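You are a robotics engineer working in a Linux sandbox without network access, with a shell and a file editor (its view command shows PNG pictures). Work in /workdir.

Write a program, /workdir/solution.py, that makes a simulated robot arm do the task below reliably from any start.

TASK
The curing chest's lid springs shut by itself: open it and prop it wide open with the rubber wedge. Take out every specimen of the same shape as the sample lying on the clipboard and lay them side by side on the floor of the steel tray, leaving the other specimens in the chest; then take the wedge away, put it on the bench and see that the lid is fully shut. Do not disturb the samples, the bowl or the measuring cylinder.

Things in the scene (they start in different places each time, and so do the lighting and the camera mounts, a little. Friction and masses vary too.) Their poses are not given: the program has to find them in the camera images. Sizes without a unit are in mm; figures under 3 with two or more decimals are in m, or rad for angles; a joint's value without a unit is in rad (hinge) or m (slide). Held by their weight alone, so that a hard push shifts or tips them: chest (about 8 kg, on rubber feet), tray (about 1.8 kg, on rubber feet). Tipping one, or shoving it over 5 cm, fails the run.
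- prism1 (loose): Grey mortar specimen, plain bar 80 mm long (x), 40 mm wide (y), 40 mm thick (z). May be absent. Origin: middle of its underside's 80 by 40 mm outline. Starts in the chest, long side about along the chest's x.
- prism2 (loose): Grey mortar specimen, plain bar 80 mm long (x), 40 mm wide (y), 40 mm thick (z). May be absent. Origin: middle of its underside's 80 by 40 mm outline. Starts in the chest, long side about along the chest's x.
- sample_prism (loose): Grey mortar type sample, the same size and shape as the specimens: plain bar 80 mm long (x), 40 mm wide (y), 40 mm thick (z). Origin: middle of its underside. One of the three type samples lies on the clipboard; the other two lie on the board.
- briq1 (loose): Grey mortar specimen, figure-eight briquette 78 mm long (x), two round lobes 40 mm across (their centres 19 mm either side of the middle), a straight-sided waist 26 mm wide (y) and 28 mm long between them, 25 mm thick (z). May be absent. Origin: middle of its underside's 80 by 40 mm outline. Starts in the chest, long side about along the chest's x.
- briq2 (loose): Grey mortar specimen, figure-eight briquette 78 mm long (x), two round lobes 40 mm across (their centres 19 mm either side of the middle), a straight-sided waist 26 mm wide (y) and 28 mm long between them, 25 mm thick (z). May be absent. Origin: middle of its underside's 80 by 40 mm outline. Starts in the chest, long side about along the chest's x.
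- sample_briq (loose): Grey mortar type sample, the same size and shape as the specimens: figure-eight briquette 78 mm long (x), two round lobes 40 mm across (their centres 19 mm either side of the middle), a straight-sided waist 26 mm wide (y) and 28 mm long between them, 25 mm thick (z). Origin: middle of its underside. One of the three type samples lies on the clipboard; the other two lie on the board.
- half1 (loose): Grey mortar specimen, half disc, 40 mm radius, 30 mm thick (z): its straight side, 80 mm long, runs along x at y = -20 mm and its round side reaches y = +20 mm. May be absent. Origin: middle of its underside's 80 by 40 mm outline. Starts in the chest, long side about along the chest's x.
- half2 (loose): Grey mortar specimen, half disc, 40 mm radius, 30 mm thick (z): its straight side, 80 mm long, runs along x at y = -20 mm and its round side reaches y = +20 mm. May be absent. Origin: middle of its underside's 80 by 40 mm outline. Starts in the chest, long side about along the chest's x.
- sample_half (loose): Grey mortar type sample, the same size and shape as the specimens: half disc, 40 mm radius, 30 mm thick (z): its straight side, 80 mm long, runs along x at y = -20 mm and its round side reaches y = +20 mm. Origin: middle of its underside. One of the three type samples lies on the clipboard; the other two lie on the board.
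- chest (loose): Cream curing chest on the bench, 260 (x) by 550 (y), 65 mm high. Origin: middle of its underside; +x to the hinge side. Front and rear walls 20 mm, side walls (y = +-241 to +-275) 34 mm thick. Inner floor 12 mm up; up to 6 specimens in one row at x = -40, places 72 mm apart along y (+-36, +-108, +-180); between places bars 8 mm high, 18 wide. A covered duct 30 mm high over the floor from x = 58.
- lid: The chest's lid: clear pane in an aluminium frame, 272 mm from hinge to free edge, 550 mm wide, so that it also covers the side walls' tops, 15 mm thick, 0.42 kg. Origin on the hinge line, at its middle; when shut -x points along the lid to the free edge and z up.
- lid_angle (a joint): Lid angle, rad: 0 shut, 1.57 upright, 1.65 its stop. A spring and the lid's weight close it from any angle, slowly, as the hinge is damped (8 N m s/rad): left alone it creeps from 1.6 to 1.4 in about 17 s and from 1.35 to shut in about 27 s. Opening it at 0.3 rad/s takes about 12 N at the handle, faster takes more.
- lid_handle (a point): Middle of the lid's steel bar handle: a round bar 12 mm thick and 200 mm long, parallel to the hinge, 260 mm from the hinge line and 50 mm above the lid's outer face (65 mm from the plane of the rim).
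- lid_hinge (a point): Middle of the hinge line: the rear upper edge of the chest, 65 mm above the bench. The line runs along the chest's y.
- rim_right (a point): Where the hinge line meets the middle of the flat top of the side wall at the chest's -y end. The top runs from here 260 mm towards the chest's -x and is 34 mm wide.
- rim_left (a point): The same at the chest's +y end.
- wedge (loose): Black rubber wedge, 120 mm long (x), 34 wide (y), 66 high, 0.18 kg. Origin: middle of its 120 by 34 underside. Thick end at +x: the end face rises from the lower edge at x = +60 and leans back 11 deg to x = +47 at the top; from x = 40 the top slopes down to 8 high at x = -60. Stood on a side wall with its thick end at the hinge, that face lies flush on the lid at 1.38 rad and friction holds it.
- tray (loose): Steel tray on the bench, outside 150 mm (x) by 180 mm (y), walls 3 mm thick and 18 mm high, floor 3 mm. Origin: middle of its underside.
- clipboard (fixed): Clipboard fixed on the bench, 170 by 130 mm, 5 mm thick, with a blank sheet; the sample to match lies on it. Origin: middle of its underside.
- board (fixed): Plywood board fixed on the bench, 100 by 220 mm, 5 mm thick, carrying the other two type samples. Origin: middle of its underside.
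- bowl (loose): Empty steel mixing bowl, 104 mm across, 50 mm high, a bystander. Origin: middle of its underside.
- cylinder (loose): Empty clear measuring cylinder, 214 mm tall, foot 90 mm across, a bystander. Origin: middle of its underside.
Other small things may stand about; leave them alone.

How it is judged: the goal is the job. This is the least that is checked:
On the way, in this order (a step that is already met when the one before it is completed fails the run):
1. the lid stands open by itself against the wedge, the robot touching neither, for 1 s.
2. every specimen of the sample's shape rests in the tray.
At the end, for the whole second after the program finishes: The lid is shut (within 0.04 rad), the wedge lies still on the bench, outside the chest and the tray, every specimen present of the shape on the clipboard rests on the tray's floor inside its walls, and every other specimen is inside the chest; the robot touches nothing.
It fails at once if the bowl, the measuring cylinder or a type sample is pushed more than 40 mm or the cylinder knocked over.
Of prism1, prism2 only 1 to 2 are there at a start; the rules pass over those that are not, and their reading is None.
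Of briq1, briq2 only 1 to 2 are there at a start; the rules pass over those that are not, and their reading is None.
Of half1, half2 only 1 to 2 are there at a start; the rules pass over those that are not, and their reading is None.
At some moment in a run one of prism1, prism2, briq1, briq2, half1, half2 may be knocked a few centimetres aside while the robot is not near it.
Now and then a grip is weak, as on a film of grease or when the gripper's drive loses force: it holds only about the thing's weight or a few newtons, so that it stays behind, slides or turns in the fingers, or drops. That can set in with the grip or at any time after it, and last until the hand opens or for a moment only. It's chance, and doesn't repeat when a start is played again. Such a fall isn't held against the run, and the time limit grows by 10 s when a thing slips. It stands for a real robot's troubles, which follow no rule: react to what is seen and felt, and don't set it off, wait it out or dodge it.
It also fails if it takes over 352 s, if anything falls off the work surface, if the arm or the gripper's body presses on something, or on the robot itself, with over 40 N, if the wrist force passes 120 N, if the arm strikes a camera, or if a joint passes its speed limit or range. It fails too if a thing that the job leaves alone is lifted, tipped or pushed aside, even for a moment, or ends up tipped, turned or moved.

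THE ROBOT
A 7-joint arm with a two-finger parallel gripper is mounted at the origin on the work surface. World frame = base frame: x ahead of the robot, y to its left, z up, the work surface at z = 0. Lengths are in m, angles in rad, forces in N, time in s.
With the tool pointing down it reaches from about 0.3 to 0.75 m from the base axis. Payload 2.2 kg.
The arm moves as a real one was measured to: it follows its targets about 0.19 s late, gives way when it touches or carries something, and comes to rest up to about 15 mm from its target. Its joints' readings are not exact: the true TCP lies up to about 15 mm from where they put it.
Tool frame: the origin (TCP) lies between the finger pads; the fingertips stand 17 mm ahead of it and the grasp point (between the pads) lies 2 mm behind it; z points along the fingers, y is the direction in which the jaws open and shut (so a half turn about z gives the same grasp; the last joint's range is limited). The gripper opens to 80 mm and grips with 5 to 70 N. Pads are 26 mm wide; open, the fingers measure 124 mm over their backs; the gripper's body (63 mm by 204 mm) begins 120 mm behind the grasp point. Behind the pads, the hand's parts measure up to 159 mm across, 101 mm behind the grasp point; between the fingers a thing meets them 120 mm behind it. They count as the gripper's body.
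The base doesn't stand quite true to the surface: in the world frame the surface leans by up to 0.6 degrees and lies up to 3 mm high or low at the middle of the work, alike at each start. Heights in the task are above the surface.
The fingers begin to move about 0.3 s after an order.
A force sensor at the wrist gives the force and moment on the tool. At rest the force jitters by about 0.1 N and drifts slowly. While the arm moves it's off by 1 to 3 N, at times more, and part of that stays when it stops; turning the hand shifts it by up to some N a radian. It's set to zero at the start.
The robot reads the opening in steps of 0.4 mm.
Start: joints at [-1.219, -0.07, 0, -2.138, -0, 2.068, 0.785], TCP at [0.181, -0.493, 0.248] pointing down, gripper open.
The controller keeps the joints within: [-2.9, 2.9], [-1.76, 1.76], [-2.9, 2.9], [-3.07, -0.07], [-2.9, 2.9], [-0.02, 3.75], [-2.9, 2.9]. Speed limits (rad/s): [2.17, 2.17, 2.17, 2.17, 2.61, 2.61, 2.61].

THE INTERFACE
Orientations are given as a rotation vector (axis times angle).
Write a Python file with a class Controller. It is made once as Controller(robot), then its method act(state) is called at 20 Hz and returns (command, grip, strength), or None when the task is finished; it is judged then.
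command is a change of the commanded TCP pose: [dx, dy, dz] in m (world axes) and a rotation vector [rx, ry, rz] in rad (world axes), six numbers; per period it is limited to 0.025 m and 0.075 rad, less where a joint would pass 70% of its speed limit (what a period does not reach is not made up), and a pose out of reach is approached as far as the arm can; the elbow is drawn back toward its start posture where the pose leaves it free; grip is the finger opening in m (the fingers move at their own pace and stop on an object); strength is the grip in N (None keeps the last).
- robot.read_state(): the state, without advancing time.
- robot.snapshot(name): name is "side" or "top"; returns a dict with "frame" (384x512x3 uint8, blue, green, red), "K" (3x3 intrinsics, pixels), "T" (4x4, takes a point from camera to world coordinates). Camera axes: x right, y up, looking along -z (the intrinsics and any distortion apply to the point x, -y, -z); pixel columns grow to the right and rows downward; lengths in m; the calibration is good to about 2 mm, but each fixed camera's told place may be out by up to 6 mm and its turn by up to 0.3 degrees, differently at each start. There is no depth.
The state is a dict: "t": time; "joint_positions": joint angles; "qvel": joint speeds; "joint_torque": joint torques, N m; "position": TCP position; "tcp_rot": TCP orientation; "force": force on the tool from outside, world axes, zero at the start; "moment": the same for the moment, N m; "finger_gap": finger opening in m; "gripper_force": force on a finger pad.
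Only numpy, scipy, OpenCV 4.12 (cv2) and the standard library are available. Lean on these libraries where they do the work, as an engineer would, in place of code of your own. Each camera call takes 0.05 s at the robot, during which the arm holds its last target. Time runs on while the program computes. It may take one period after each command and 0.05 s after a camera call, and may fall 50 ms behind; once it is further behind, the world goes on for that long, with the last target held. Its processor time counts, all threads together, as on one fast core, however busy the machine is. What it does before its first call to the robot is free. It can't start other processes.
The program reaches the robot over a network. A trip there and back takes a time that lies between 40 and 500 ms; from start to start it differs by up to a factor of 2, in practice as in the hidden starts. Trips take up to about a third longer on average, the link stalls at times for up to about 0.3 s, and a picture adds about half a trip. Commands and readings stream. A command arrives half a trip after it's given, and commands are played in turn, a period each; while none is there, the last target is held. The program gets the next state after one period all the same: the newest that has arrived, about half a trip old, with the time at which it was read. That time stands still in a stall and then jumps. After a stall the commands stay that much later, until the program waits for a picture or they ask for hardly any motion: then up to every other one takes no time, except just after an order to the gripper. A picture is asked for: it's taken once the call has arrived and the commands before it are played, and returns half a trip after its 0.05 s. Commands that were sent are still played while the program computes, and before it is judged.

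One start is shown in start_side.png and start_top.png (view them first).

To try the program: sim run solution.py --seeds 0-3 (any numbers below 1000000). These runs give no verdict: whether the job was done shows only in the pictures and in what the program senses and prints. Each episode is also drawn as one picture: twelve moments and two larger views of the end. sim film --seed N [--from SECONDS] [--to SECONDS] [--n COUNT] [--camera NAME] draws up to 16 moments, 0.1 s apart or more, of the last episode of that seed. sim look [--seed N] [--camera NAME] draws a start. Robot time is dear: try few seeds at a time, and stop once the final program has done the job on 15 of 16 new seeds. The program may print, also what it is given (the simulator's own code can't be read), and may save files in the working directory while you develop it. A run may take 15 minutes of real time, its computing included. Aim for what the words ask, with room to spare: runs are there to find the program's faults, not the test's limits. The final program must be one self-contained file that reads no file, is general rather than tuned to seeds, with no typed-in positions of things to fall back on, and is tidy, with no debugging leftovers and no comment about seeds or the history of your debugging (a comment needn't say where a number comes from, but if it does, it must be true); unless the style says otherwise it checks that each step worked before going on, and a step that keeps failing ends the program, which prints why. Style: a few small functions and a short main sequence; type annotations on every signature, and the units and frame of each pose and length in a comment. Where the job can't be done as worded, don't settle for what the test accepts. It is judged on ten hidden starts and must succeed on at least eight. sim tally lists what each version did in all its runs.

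View /workdir/start_side.png

View /workdir/start_top.png

```bash
cd /workdir; ls -la; sim --help; sim run --help; sim film --help; sim look --help; nproc; python3 -V
```

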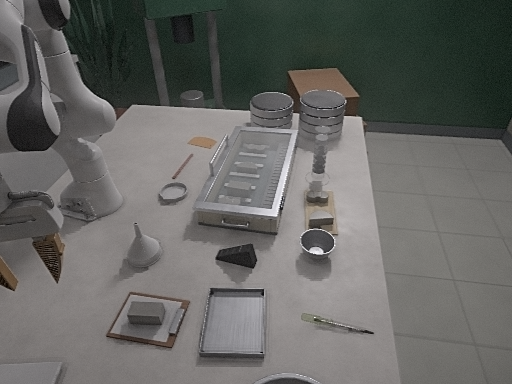

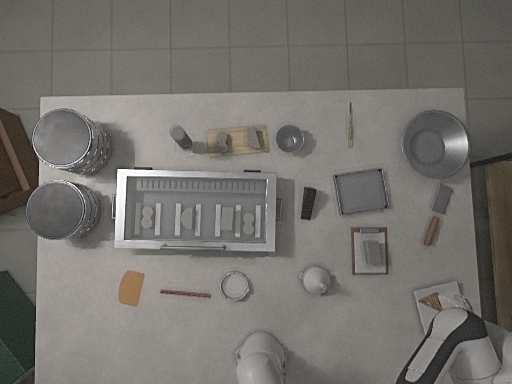

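```text
total 544
drwxr-xr-x  3 agent agent   4096 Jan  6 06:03 .
drwxr-xr-x 23 root  root    4096 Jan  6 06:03 ..
drwxr-xr-x  2 agent agent   4096 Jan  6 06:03 pics
-rw-r--r--  1 agent agent 272815 Jan  1  1970 start_side.png
-rw-r--r--  1 agent agent 267897 Jan  1  1970 start_top.png
usage: sim [-h] {run,look,film,tally} ...

positional arguments:
  {run,look,film,tally}

options:
  -h, --help            show this help message and exit
usage: sim run [-h] [--seeds SEEDS] [--film] program

positional arguments:
  program

options:
  -h, --help     show this help message and exit
  --seeds SEEDS
  --film
usage: sim film [-h] [--seed SEED] [--from START] [--to STOP] [--n N]
                [--camera CAMERA]

options:
  -h, --help       show this help message and exit
  --seed SEED
  --from START
  --to STOP
  --n N
  --camera CAMERA
usage: sim look [-h] [--seed SEED] [--camera CAMERA]

options:
  -h, --help       show this help message and exit
  --seed SEED
  --camera CAMERA
4
Python 3.13.15
```

```bash
cd /workdir; for s in 0 1 2 3 4 5 6 7; do sim look --seed $s; done; ls pics; sim look --seed 0 --camera top; sim look --seed 0 --camera foo; pip list 2>/dev/null
```

```text
picture: /workdir/pics/look_1.png
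picture: /workdir/pics/look_2.png
picture: /workdir/pics/look_3.png
picture: /workdir/pics/look_4.png
picture: /workdir/pics/look_5.png
picture: /workdir/pics/look_6.png
picture: /workdir/pics/look_7.png
picture: /workdir/pics/look_8.png
look_1.png
look_2.png
look_3.png
look_4.png
look_5.png
look_6.png
look_7.png
look_8.png
picture: /workdir/pics/look_9.png
refused: cameras: side, top
```

```bash
cd /workdir; mkdir -p d; cat > grab.py <<'E'
import numpy as np, pickle, time, os
class Controller:
    def __init__(s, robot):
        s.r=robot
        d={n:[robot.snapshot(n) for _ in range(6)] for n in ('top','side')}
        st=robot.read_state()
        d['st']=st
        k=len(os.listdir('/workdir/d'))
        fn=f'/workdir/d/g_{time.time():.3f}.pkl'
        pickle.dump(d,open(fn,'wb'))
        print(fn,st)
        for n in ('top','side'): print({k:v for k,v in d[n][0].items() if k!='frame'})
    def act(s,st): return None
E
time sim run grab.py --seeds 0-1; python3 -c "
import cv2;print(cv2.imread('pics/look_1.png').shape)"; python3 -c "import matplotlib"
```

View /workdir/pics/look_1.png

```text
seed 0: ran (3.71 s)
  peaks (forces smoothed over 0.04 s; joint_speed as a share of its limit): {'wrist_N': 0.05, 'joint_speed': 0.0}
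  printed:
    /workdir/d/g_1799215559.895.pkl {'t': 2.3583, 'joint_positions': array([-1.21898758e+00, -6.82431102e-02,  1.61801640e-05, -2.13851515e+00,
            3.16334808e-05,  2.06799014e+00,  7.84958349e-01]), 'qvel': array([ 2.66219497e-03, -1.52913275e-03, -4.03395926e-04,  2.27736458e-03,
           -3.88840290e-03, -1.49522430e-03,  2.49443588e-05]), 'joint_torque': array([ 2.59296076e-01, -2.79867802e+01,  2.10305985e-01,  2.28655490e+01,
            5.76787464e-01,  2.43958385e+00,  1.00651722e-02]), 'position': array([ 0.1808201, -0.4925467,  0.2468887]), 'tcp_rot': array([-2.57485912,  1.79759645,  0.00291373]), 'force': array([ 0.042823  ,  0.23307583, -0.11460414]), 'moment': array([ 0.0045745 , -0.00247412,  0.0057555 ]), 'gripper_force': 0.0, 'finger_gap': 0.080546}
    {'K': array([[337.16489383,   0.        , 249.57303236],
           [  0.        , 337.16489383, 191.80721702],
           [  0.        ,   0.        ,   1.        ]]), 'T': array([[ 1.11124319e-02,  9.98460644e-01, -5.43401941e-02,
             4.88432484e-01],
           [-9.99938246e-01,  1.10887065e-02, -7.38102254e-04,
             2.70959868e-02],
           [-1.34403588e-04,  5.43450405e-02,  9.98522207e-01,
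             1.25608891e+00],
           [ 0.00000000e+00,  0.00000000e+00,  0.00000000e+00,
             1.00000000e+00]])}
    {'K': array([[359.20171579,   0.        , 255.75131756],
           [  0.        , 359.20171579, 187.52826368],
           [  0.        ,   0.        ,   1.        ]]), 'T': array([[ 0.98939485, -0.07561416,  0.12401745,  0.69445971],
           [ 0.1437563 ,  0.63192504, -0.76158051, -0.85314265],
           [-0.02078346,  0.77133213,  0.63609339,  0.83615867],
           [ 0.        ,  0.        ,  0.        ,  1.        ]])}
seed 1: ran (4.47 s)
  peaks (forces smoothed over 0.04 s; joint_speed as a share of its limit): {'wrist_N': 0.05, 'joint_speed': 0.0}
  printed:
    /workdir/d/g_1799215560.794.pkl {'t': 3.0917, 'joint_positions': array([-1.21898990e+00, -6.82283723e-02,  4.75230194e-07, -2.13851997e+00,
            4.47580311e-05,  2.06795365e+00,  7.85012806e-01]), 'qvel': array([ 5.86367625e-04, -7.89824756e-04, -8.32319444e-04, -1.68015527e-03,
            1.32915258e-04, -6.56222850e-05, -1.94983337e-03]), 'joint_torque': array([ 2.57699721e-01, -2.79802848e+01,  1.95351284e-01,  2.28808771e+01,
            5.68643011e-01,  2.43256098e+00,  1.04205792e-02]), 'position': array([ 0.18080918, -0.49253578,  0.24687554]), 'tcp_rot': array([-2.57475356,  1.7976735 ,  0.00297457]), 'force': array([-0.04440938,  0.18381415,  0.06302271]), 'moment': array([0.00250421, 0.00148346, 0.01006983]), 'gripper_force': 0.0, 'finger_gap': 0.080546}
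    {'K': array([[337.16489383,   0.        , 249.57303236],
           [  0.        , 337.16489383, 191.80721702],
           [  0.        ,   0.        ,   1.        ]]), 'T': array([[ 0.01456105,  0.9982723 , -0.05692451,  0.48762032],
           [-0.99956136,  0.01600091,  0.02492085,  0.04775373],
           [ 0.02578864,  0.05653666,  0.99806741,  1.23796271],
           [ 0.        ,  0.        ,  0.        ,  1.        ]])}
    {'K': array([[359.20171579,   0.        , 255.75131756],
           [  0.        , 359.20171579, 187.52826368],
           [  0.        ,   0.        ,   1.        ]]), 'T': array([[ 0.98343418, -0.10034987,  0.15095405,  0.71089757],
           [ 0.18058357,  0.61456166, -0.76792157, -0.8557121 ],
           [-0.01570974,  0.78246014,  0.62250248,  0.83182779],
           [ 0.        ,  0.        ,  0.        ,  1.        ]])}
2 run
(384, 512, 3)

real	0m9.764s
user	0m0.044s
sys	0m0.020s
Traceback (most recent call last):
  File "<string>", line 1, in <module>
    import matplotlib
ModuleNotFoundError: No module named 'matplotlib'
```

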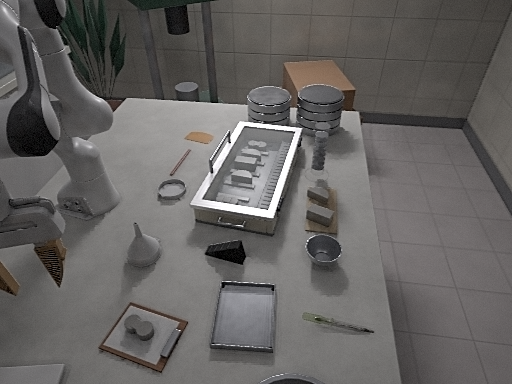

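```bash
cd /workdir; rm pics/*; for s in 0 1 2 3 4 5 6 7 8 9 10 11; do sim look --seed $s --camera top; done >l1;  for s in 0 1 2 3 4 5 6 7 8 9 10 11; do sim look --seed $s --camera side; done > l2; python3 -c "
import cv2,numpy as np
for l,o in (('l1','m_top'),('l2','m_side')):
  im=[cv2.imread(x.split()[1]) for x in open(l)]
  cv2.imwrite(o+'.png',np.vstack([np.hstack(im[i:i+3]) for i in range(0,12,3)]))
"
```

View /workdir/m_top.png

View /workdir/m_side.png

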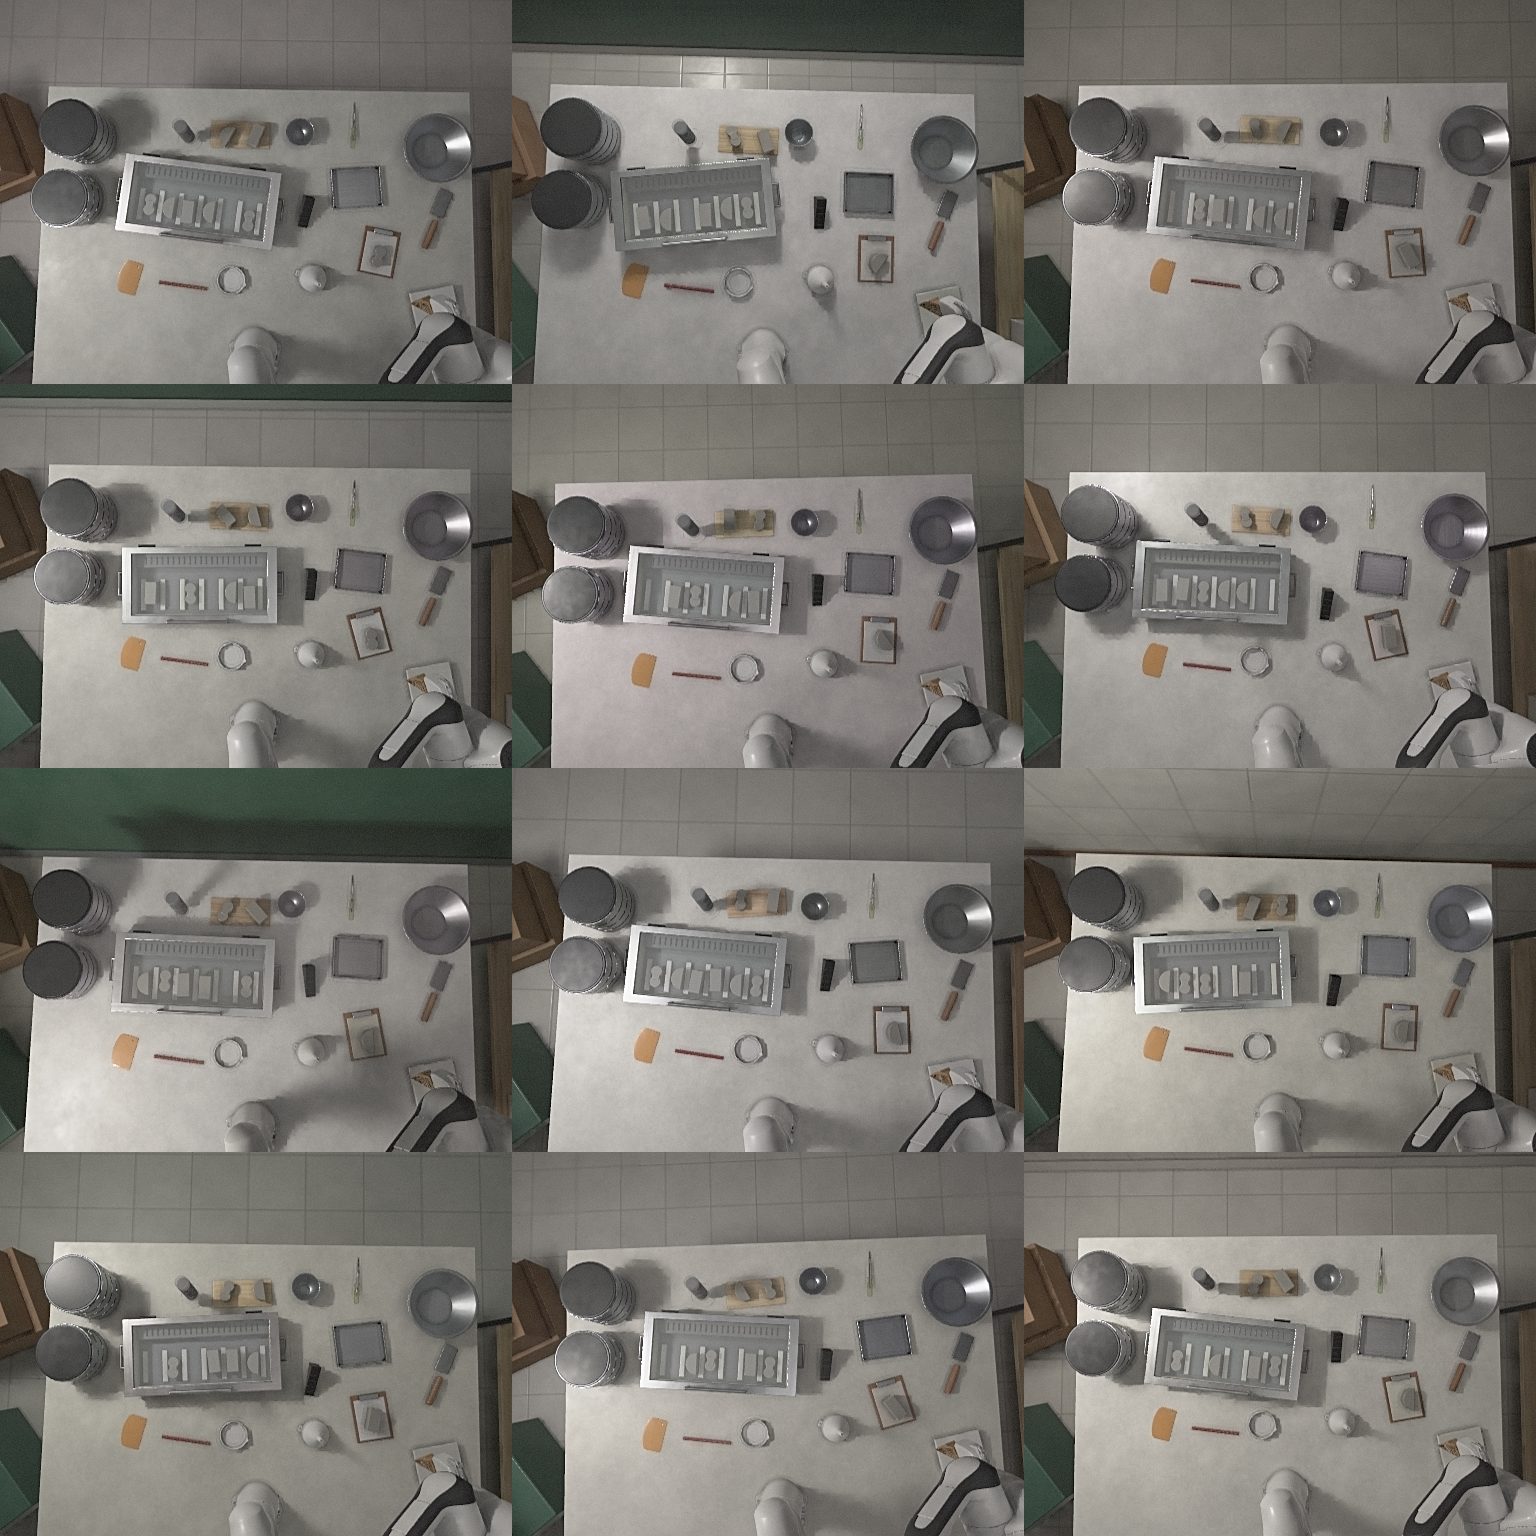

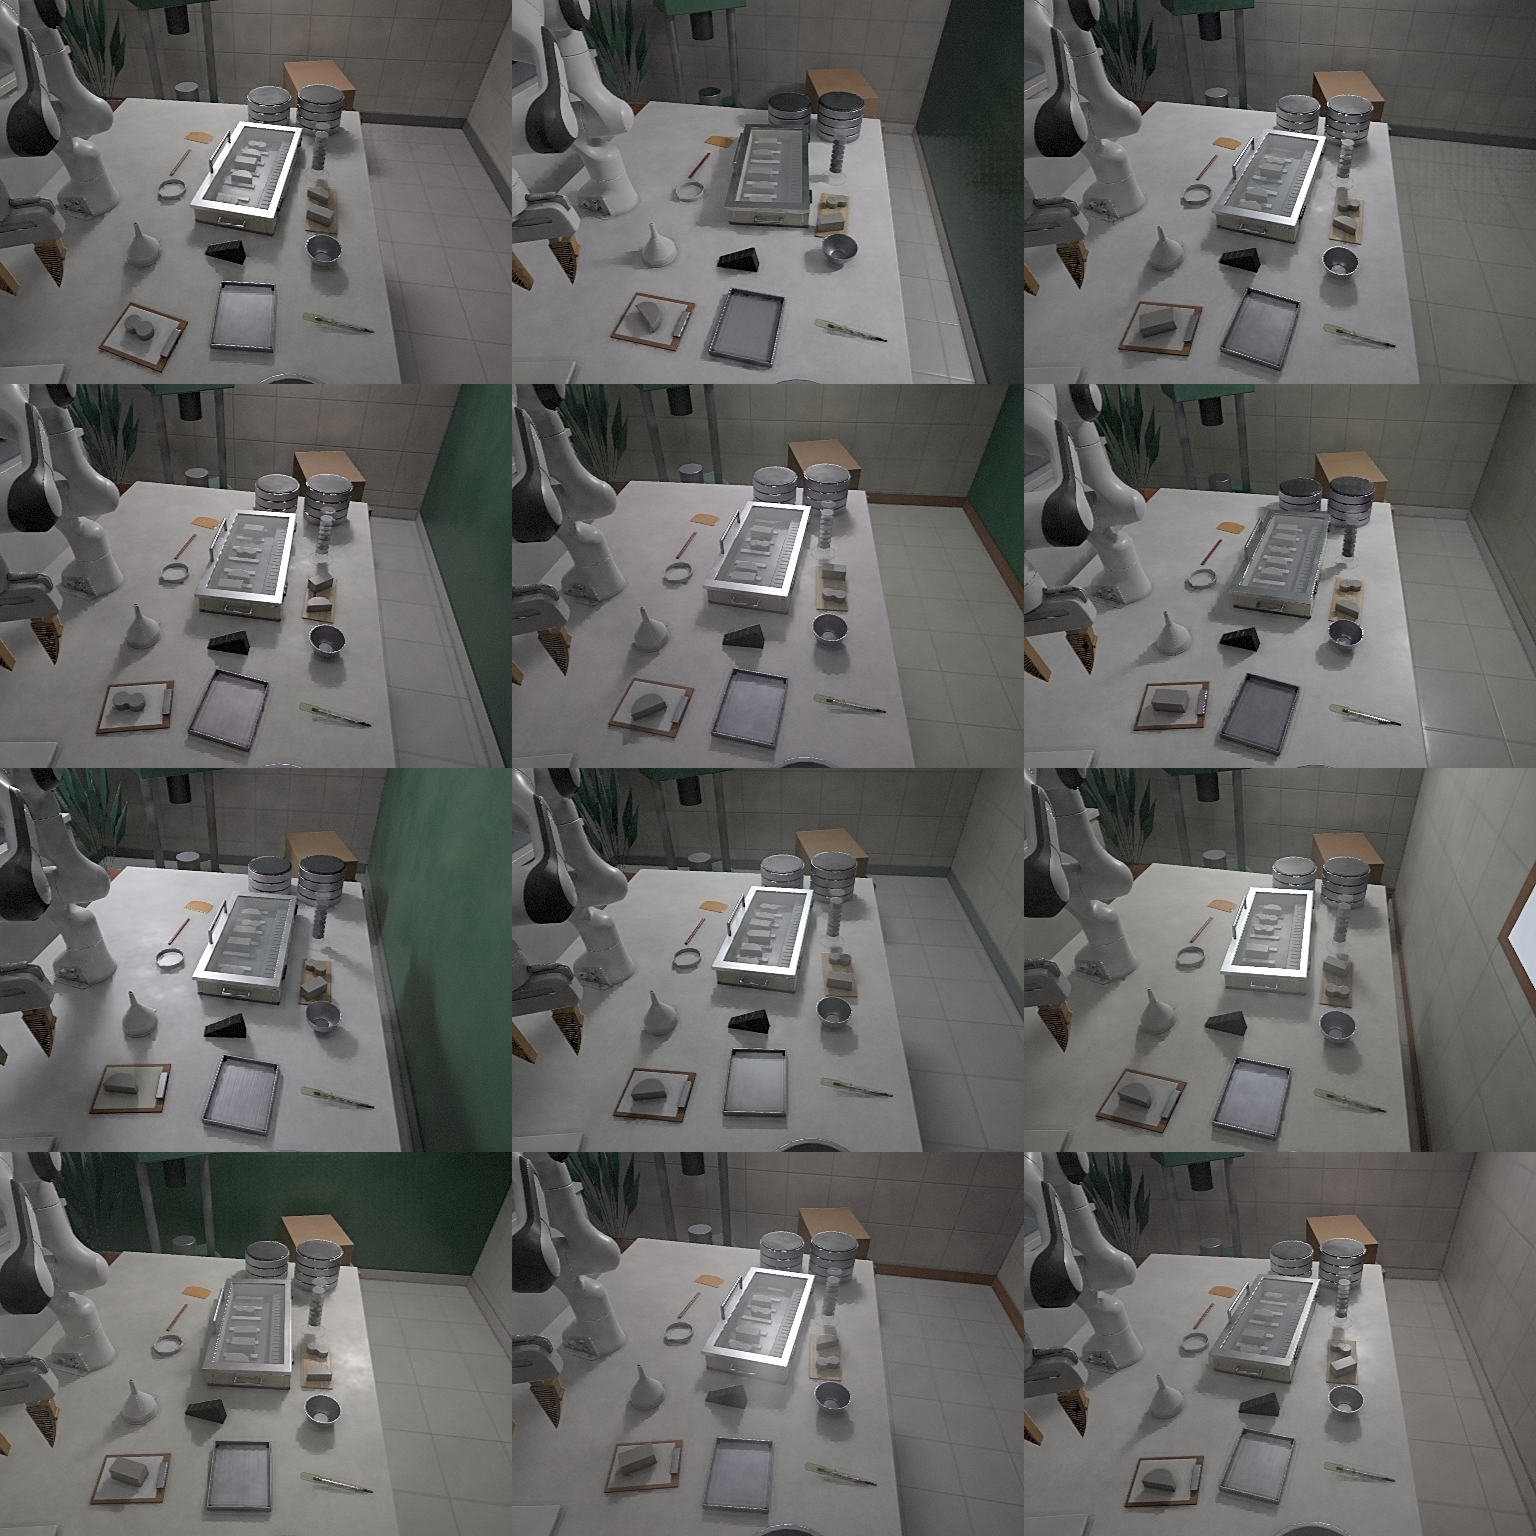

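```bash
cd /workdir; sed -i 's/range(6)/range(3)/; /print/d' grab.py; sim run grab.py --seeds 2-15 | grep -c ran; cat > u.py <<'E'
import numpy as np, cv2, pickle, glob
def load(): return [pickle.load(open(f,'rb')) for f in sorted(glob.glob('/workdir/d/g_*.pkl'))]
def proj(s,P):
    P=np.asarray(P,float);c=(P-s['T'][:3,3])@s['T'][:3,:3]*[1,-1,-1]
    return (c@s['K'].T)[...,:2]/c[...,2:]
def avg(l): 
    s=dict(l[0]); s['frame']=np.mean([x['frame'] for x in l],0).astype(np.float32); return s
def ortho(s,z,x0,x1,y0,y1,res=.001):
    X,Y=np.meshgrid(np.arange(x1,x0,-res),np.arange(y1,y0,-res),indexing='ij')
    uv=proj(s,np.dstack([X,Y,0*X+z])).astype(np.float32)
    return cv2.remap(s['frame'],uv,None,cv2.INTER_CUBIC)
E
python3 -c "
from u import *
D=load()
a=[ortho(avg(D[i]['top']),0.02,.22,.8,-.55,.6,.0008)*1.4 for i in (0,1)]
cv2.imwrite('a.png',np.vstack(a))
cv2.imwrite('b.png',cv2.resize(avg(D[0]['side'])['frame'][100:,:380]*1.4,None,fx=4,fy=4,interpolation=cv2.INTER_CUBIC))
print(np.std([x['frame'] for x in D[0]['top']],0).mean())
"
```

View /workdir/a.png

View /workdir/b.png

```text
14
2.1810087377791767
[ WARN:0@0.338] global loadsave.cpp:1063 imwrite_ Unsupported depth image for selected encoder is fallbacked to CV_8U.
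```

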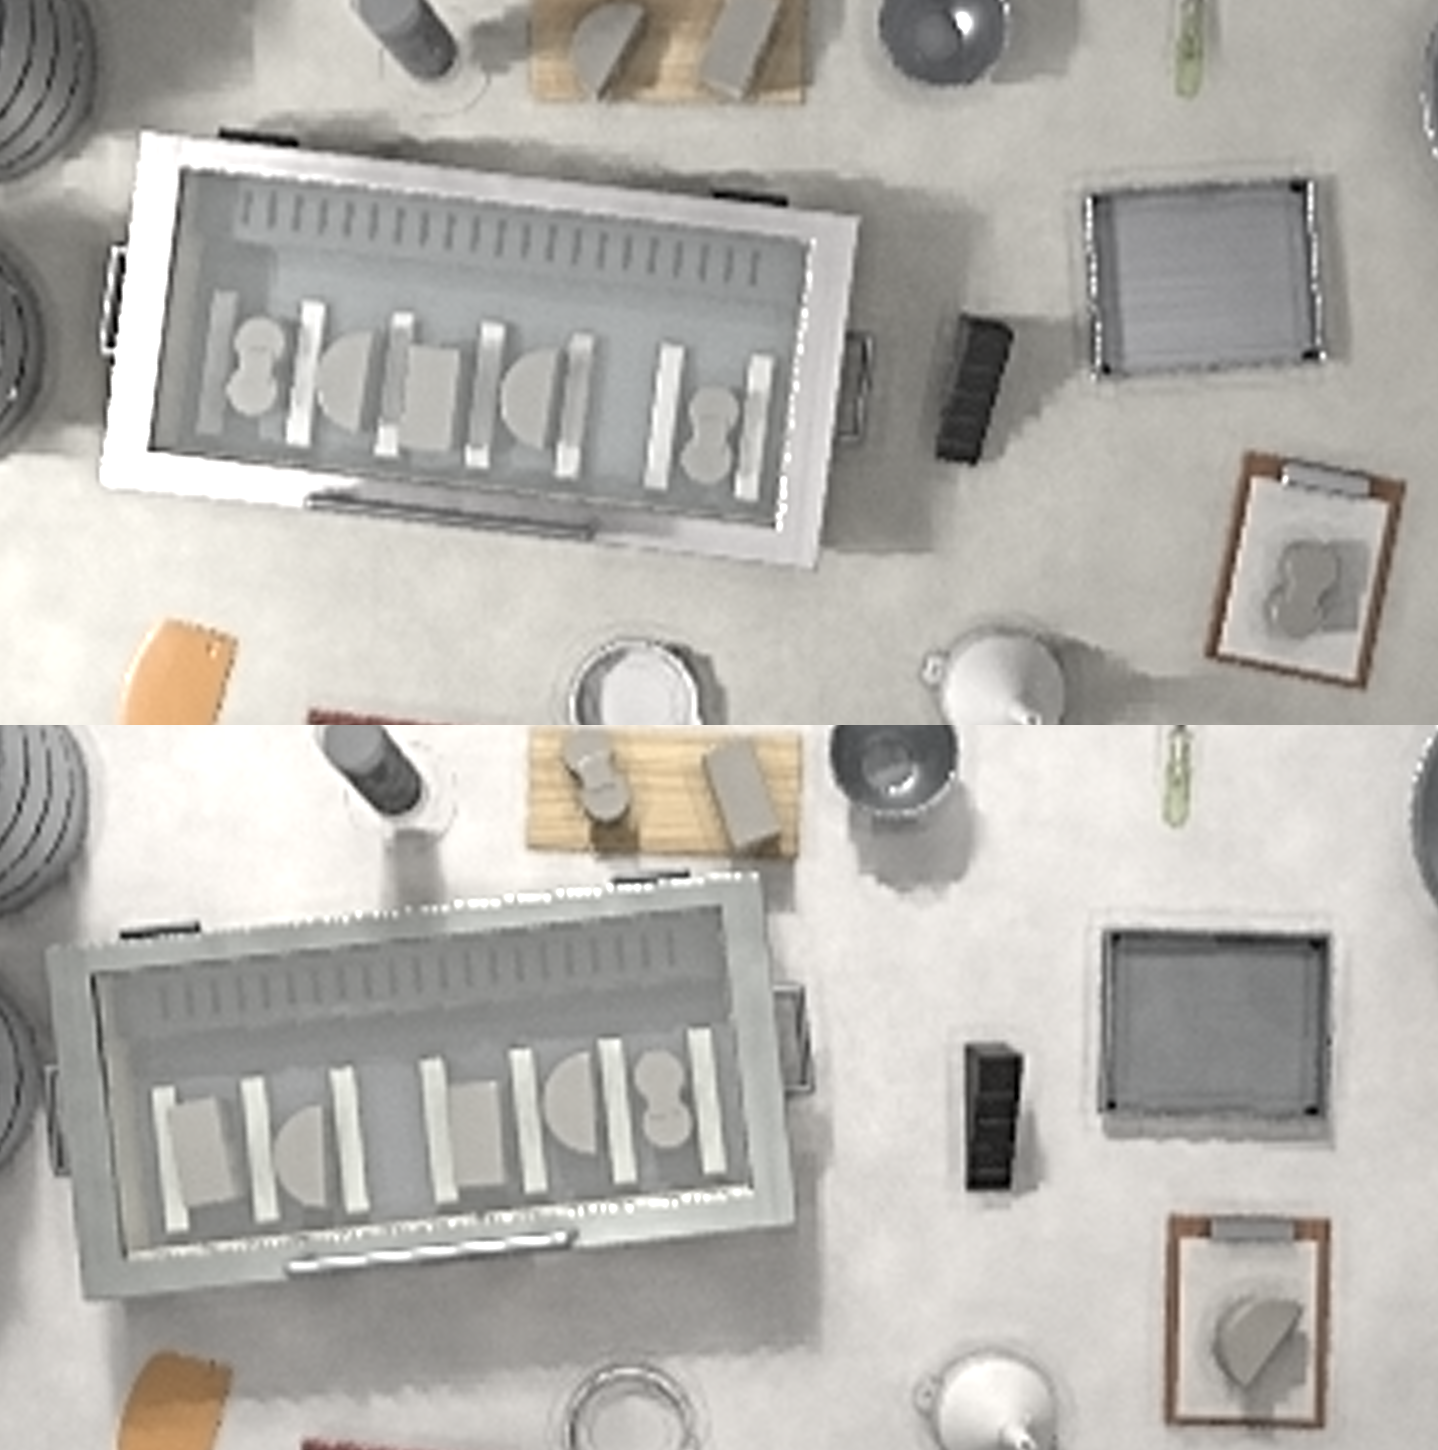

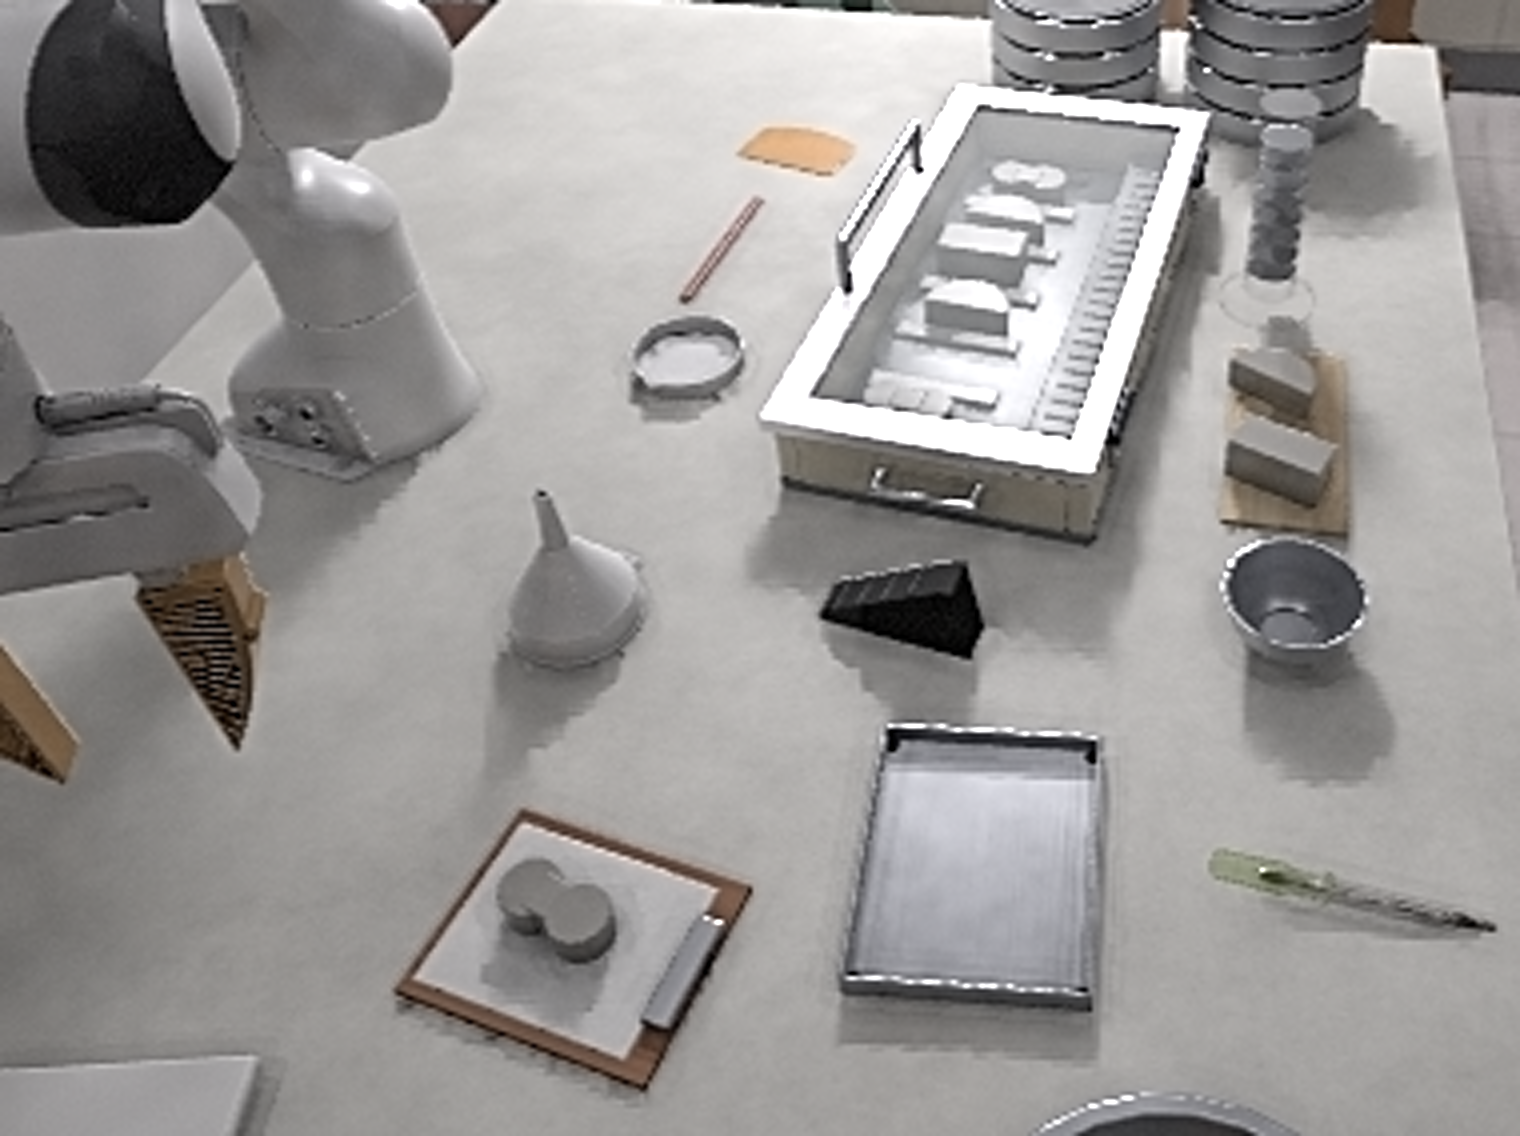

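```bash
cd /workdir; cat > vis.py <<'E'
import numpy as np, cv2
from scipy.optimize import minimize
from scipy.ndimage import map_coordinates
from scipy.spatial.transform import Rotation as Rot
def project(view,P):
    c=(np.asarray(P,float)-view['T'][:3,3])@view['T'][:3,:3]*[1,-1,-1]
    return (c@view['K'].T)[...,:2]/c[...,2:]
def place(pose,pts):
    return Rot.from_euler('z',pose[3]).apply(pts)+pose[:3]
def rect(x0,x1,y0,y1): return np.array([complex(x0,y0),complex(x1,y0),complex(x1,y1),complex(x0,y1)])
def arc(c,r,a0,a1): return c+r*np.exp(1j*np.linspace(a0,a1,30))
LID=[rect(-.142,.13,-.275,.275),rect(-.120,.108,-.241,.241)]
TRAY=[rect(-.075,.075,-.09,.09)]
CLIP=[rect(-.085,.085,-.065,.065)]
SHAPES={'prism':([rect(-.04,.04,-.02,.02)],.04),
 'briq':([np.r_[arc(.019,.02,-2.43,2.43),-arc(.019,.02,-2.43,2.43)]],.025),
 'half':([arc(-.02j,.04,0,np.pi)],.03)}
def sample_outline(outline,step):
    P,D=[],[]
    for poly in outline:
        loop=np.r_[poly,poly[0]]
        run=np.r_[0,np.cumsum(abs(np.diff(loop)))]
        p=np.interp(np.linspace(0,run[-1],int(run[-1]/step)),run,loop)
        P.append((p[1:]+p[:-1])/2);D.append(np.exp(2j*np.angle(1j*np.diff(p))))
    return np.concatenate(P),np.concatenate(D)
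def plan_view(view,z,lo,hi,res):
    X,Y=np.meshgrid(np.arange(lo[0],hi[0],res),np.arange(lo[1],hi[1],res))
    uv=project(view,np.dstack([X,Y,0*X+z])).astype(np.float32)
    return cv2.remap(view['frame'],uv,None,cv2.INTER_CUBIC,borderMode=cv2.BORDER_REPLICATE)
def edge_field(img,res,cw=3):
    L=cv2.GaussianBlur(np.log(np.maximum(img,0)+10),None,.0018/res)
    f=0
    for ch in (L.mean(2),cw*(L[...,2]-L[...,0])):
        gy,gx=np.gradient(ch,res); f=f+(gx+1j*gy)**2
    return f/(abs(f)+25)**.75
def match(view,outline,z,lo,hi,yaws,res=.002,cw=3):
    pts,dirs=sample_outline(outline,res/2)
    r=int(abs(pts).max()/res)+2
    lo=np.array(lo[:2])-r*res;hi=np.array(hi[:2])+(r+1)*res
    F=edge_field(plan_view(view,z,lo,hi,res),res,cw)
    B=cv2.GaussianBlur(np.dstack([F.real,F.imag]).astype(np.float32),None,.7)
    c=[]
    for yaw in yaws:
        t=np.exp(1j*yaw);p=pts*t/res+r*(1+1j)
        K=np.zeros((2*r+1,2*r+1),np.complex64)
        np.add.at(K,(p.imag.round().astype(int),p.real.round().astype(int)),dirs*t*t)
        _,s,_,at=cv2.minMaxLoc(cv2.matchTemplate(B,np.dstack([K.real,K.imag]),cv2.TM_CCORR))
        c.append((s,at[0]+r,at[1]+r,yaw*r))
    def cost(q):
        t=np.exp(1j*q[2]/r);p=pts*t/res+complex(q[0],q[1])
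        return -np.mean(map_coordinates(F,[p.imag,p.real],order=1)*np.conj(dirs*t*t)).real
    q=np.array(max(c)[1:])
    o=minimize(cost,q,method='Nelder-Mead',options=dict(initial_simplex=np.vstack([q,q+np.eye(3)]),xatol=.05,fatol=.01))
    return np.r_[lo+o.x[:2]*res,z,o.x[2]/r],-o.fun
E
cat > t1.py <<'E'
from u import *; from vis import *; import time
np.set_printoptions(precision=3,suppress=True,linewidth=200)
D=load();ims=[];acc=[]
LO,HI=(.25,-.6),(.72,.6)
for i,d in enumerate(D):
    top,side=avg(d['top']),avg(d['side']);t=time.process_time()
    ch,s=match(top,LID,.08,LO,HI,np.arange(-.5,.5,.025),.004)
    ch,s=match(top,LID,.08,ch-.01,ch+.01,[ch[3]])
    ch2,s2=match(side,LID,.08,ch-.03,ch+.03,[ch[3]])
    tr,st=match(top,TRAY,.018,LO,HI,np.arange(-.8,.8,.05),.004)
    cl,sc=match(top,CLIP,.005,LO,HI,np.arange(-.8,.8,.05),.004)
    r=np.array([[match(v,o,h+.005,cl-.04,cl+.04,np.arange(-np.pi,np.pi,.1))[1] for o,h in SHAPES.values()] for v in (top,side)])
    print(i,ch,round(s,2),ch2-ch,tr,round(st,2),cl,round(sc,2),r.ravel().round(1),list(SHAPES)[r.sum(0).argmax()],round(time.process_time()-t,1))
    X,Y=np.meshgrid(np.arange(.18,-.18,-.0005),np.arange(.32,-.32,-.0005),indexing='ij')
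    a=[]
    for z in (0,-.06):
      uv=project(top,place(ch,np.dstack([X,Y,0*X+z]).reshape(-1,3))).reshape(*X.shape,2).astype(np.float32)
      a.append(cv2.remap(top['frame'],uv,None,cv2.INTER_CUBIC))
    acc.append(np.vstack(a))
m=np.mean(acc,0);cv2.imwrite('a.png',np.clip(m*1.4,0,255).astype('u1'))
from scipy.signal import find_peaks
A=np.array(acc).mean(3)
g=abs(np.gradient(A[:,:720,150:400].mean(2)+A[:,:720,900:1100].mean(2),axis=1)).mean(0);p=find_peaks(g,.5)[0];print(180-p/2,g[p])
g=abs(np.gradient(A[:,250:300].mean(1),axis=1)).mean(0);p=find_peaks(g,.5)[0];print(320-p/2,g[p])
g=abs(np.gradient(A[:,720+340:720+350].mean(1),axis=1)).mean(0);p=find_peaks(g,1)[0];print(320-p/2,g[p])
E
python3 t1.py
```

View /workdir/a.png

```text
0 [ 0.524  0.208  0.08  -0.118] 7.2 [-0.004 -0.006  0.     0.004] [ 0.577 -0.36   0.018  0.079] 4.8 [ 0.346 -0.452  0.005 -0.196] 7.56 [4.8 3.8 5.  6.6 7.  6.1] prism 1.5
1 [0.516 0.254 0.08  0.11 ] 4.73 [ 0.002 -0.014  0.    -0.005] [ 0.56  -0.372  0.018 -0.031] 7.2 [ 0.32  -0.403  0.005 -0.029] 8.5 [4.7 3.7 5.2 5.2 4.1 5.9] half 1.6
2 [0.504 0.201 0.08  0.021] 6.54 [ 0.004 -0.001  0.    -0.002] [ 0.557 -0.385  0.018 -0.1  ] 5.21 [ 0.329 -0.428  0.005  0.275] 7.89 [5.9 4.3 5.8 5.5 6.8 5.3] prism 1.7
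3 [ 0.53   0.239  0.08  -0.057] 5.76 [-0.002 -0.     0.     0.01 ] [ 0.555 -0.38   0.018 -0.145] 4.95 [ 0.325 -0.401  0.005  0.205] 8.87 [5.8 3.6 5.4 6.6 4.2 5.3] prism 1.6
4 [ 0.531  0.222  0.08  -0.104] 6.26 [ 0.001 -0.006  0.     0.003] [ 0.569 -0.377  0.018 -0.093] 5.93 [ 0.323 -0.407  0.005 -0.078] 7.71 [4.6 3.2 5.  5.1 4.8 7.1] half 1.8
5 [ 0.513  0.211  0.08  -0.095] 6.73 [ 0.003 -0.     0.    -0.002] [ 0.574 -0.373  0.018 -0.123] 5.59 [ 0.334 -0.417  0.005  0.082] 7.25 [4.3 3.7 4.6 6.3 4.4 6.3] half 1.8
6 [0.537 0.212 0.08  0.064] 6.2 [-0.01  -0.005  0.     0.008] [ 0.58  -0.355  0.018  0.124] 4.95 [ 0.319 -0.404  0.005  0.179] 6.94 [5.  3.6 4.9 5.8 3.5 4.8] prism 1.8
7 [0.511 0.247 0.08  0.069] 7.16 [ 0.    -0.006  0.     0.001] [ 0.579 -0.392  0.018 -0.03 ] 5.63 [ 0.314 -0.447  0.005 -0.053] 7.53 [4.1 3.8 4.7 4.6 4.1 5.9] half 1.7
8 [ 0.517  0.21   0.08  -0.025] 5.23 [0.001 0.005 0.    0.003] [ 0.586 -0.373  0.018 -0.049] 4.7 [ 0.31  -0.405  0.005  0.175] 6.71 [4.2 2.9 4.2 4.8 5.4 6.3] half 1.6
9 [ 0.52   0.242  0.08  -0.061] 6.8 [-0.003  0.003  0.     0.002] [ 0.564 -0.362  0.018  0.102] 6.48 [ 0.32  -0.432  0.005  0.036] 8.34 [5.1 4.  5.4 5.6 4.4 7.3] half 1.5
10 [ 0.531  0.206  0.08  -0.083] 6.38 [0.001 0.005 0.    0.003] [ 0.566 -0.385  0.018  0.11 ] 6.2 [ 0.329 -0.41   0.005  0.263] 7.13 [4.8 3.1 4.8 6.  3.9 4.7] prism 1.5
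11 [ 0.499  0.222  0.08  -0.11 ] 6.28 [0.005 0.002 0.    0.004] [ 0.55  -0.385  0.018 -0.113] 5.01 [ 0.329 -0.437  0.005  0.173] 8.34 [6.  3.3 5.2 5.6 4.1 6.7] half 1.7
12 [ 0.51   0.252  0.08  -0.079] 6.35 [-0.003 -0.007  0.     0.006] [ 0.565 -0.378  0.018 -0.112] 4.61 [ 0.312 -0.431  0.005 -0.025] 8.11 [5.3 3.5 5.3 5.7 6.7 6.3] half 1.6
13 [ 0.537  0.248  0.08  -0.057] 6.85 [-0.008 -0.007  0.     0.001] [ 0.585  0.421  0.018 -0.047] 4.22 [ 0.317 -0.424  0.005 -0.054] 7.7 [4.4 3.3 4.5 5.1 3.7 6.6] half 1.6
14 [0.53  0.218 0.08  0.09 ] 5.78 [-0.004 -0.014  0.     0.004] [ 0.576 -0.371  0.018  0.066] 6.51 [ 0.336 -0.411  0.005  0.01 ] 8.99 [5.3 4.1 5.6 6.7 3.9 5.2] prism 1.7
15 [ 0.525  0.24   0.08  -0.106] 6.23 [ 0.003 -0.005  0.    -0.005] [ 0.572 -0.389  0.018 -0.044] 4.83 [ 0.336 -0.404  0.005  0.239] 6.92 [4.2 3.3 5.2 5.2 4.  7. ] half 1.6
[ 171.5  167.   155.   144.   136.   129.5  122.   113.   108.   100.5   88.5   67.    57.5   49.5   39.    21.5   15.5    8.5   -2.   -93.5 -100.5 -106.  -112.  -122.  -134.5 -139.5 -156.5 -164.5
 -166.  -174.  -179. ] [ 0.632  0.524  0.934  1.252 10.182 21.567  1.524  3.086 14.255  2.782  0.658  1.1    2.494  0.544  1.148  0.784  2.928  0.515  0.523  2.791  0.78   5.08   9.128  0.828  1.559  6.7    1.357  0.518
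  0.519  0.655  0.731]
[ 319.5  316.5  306.5  303.   301.   291.5  285.5  281.5  280.   278.5  273.5  259.5  258.5  257.   250.   246.   241.5  236.5  231.   217.5  159.  -235.  -240.  -242.5 -244.5 -270.5 -275.  -281.5
 -292.5 -294.  -298.5] [ 0.933  0.583  0.566  0.644  0.628  0.71   3.889  4.244  4.097  4.23  16.814  0.729  0.715  0.707  0.74   3.406 20.577  7.764  0.57   0.95   0.579  1.262  8.703  5.648  5.616  1.52   8.035  0.955
  1.354  1.481  1.793]
[ 319.   315.5  310.5  305.5  297.5  263.5  258.   239.   225.   207.   158.   153.   148.   141.   135.5  129.5   86.    81.    75.5   69.    63.5   57.    14.     9.    -4.    -9.   -15.5  -59.
  -63.5  -68.   -74.5  -81.   -86.5 -130.  -135.5 -147.5 -153.  -159.  -202.  -207.5 -220.  -225.5 -231.  -241.5 -246.5 -272.5 -278.5 -284.5 -287.  -294.  -298.  -302.5 -304.5] [ 1.109  2.421  9.569 10.609 16.123 15.704  6.043  1.263  4.768  3.216  2.338  9.208  1.638  1.272  9.201  1.957  2.123  8.775  1.216  1.236  8.822  1.743  2.294  8.816  1.455  8.387  1.703  2.088
  8.584  1.667  1.111  7.704  1.53   1.926  8.135  1.416  8.429  1.663  2.238  8.848  1.164  8.687  1.586  7.206  3.527  1.358  7.723  1.298  1.16   2.865  3.961  3.538  2.858]
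```

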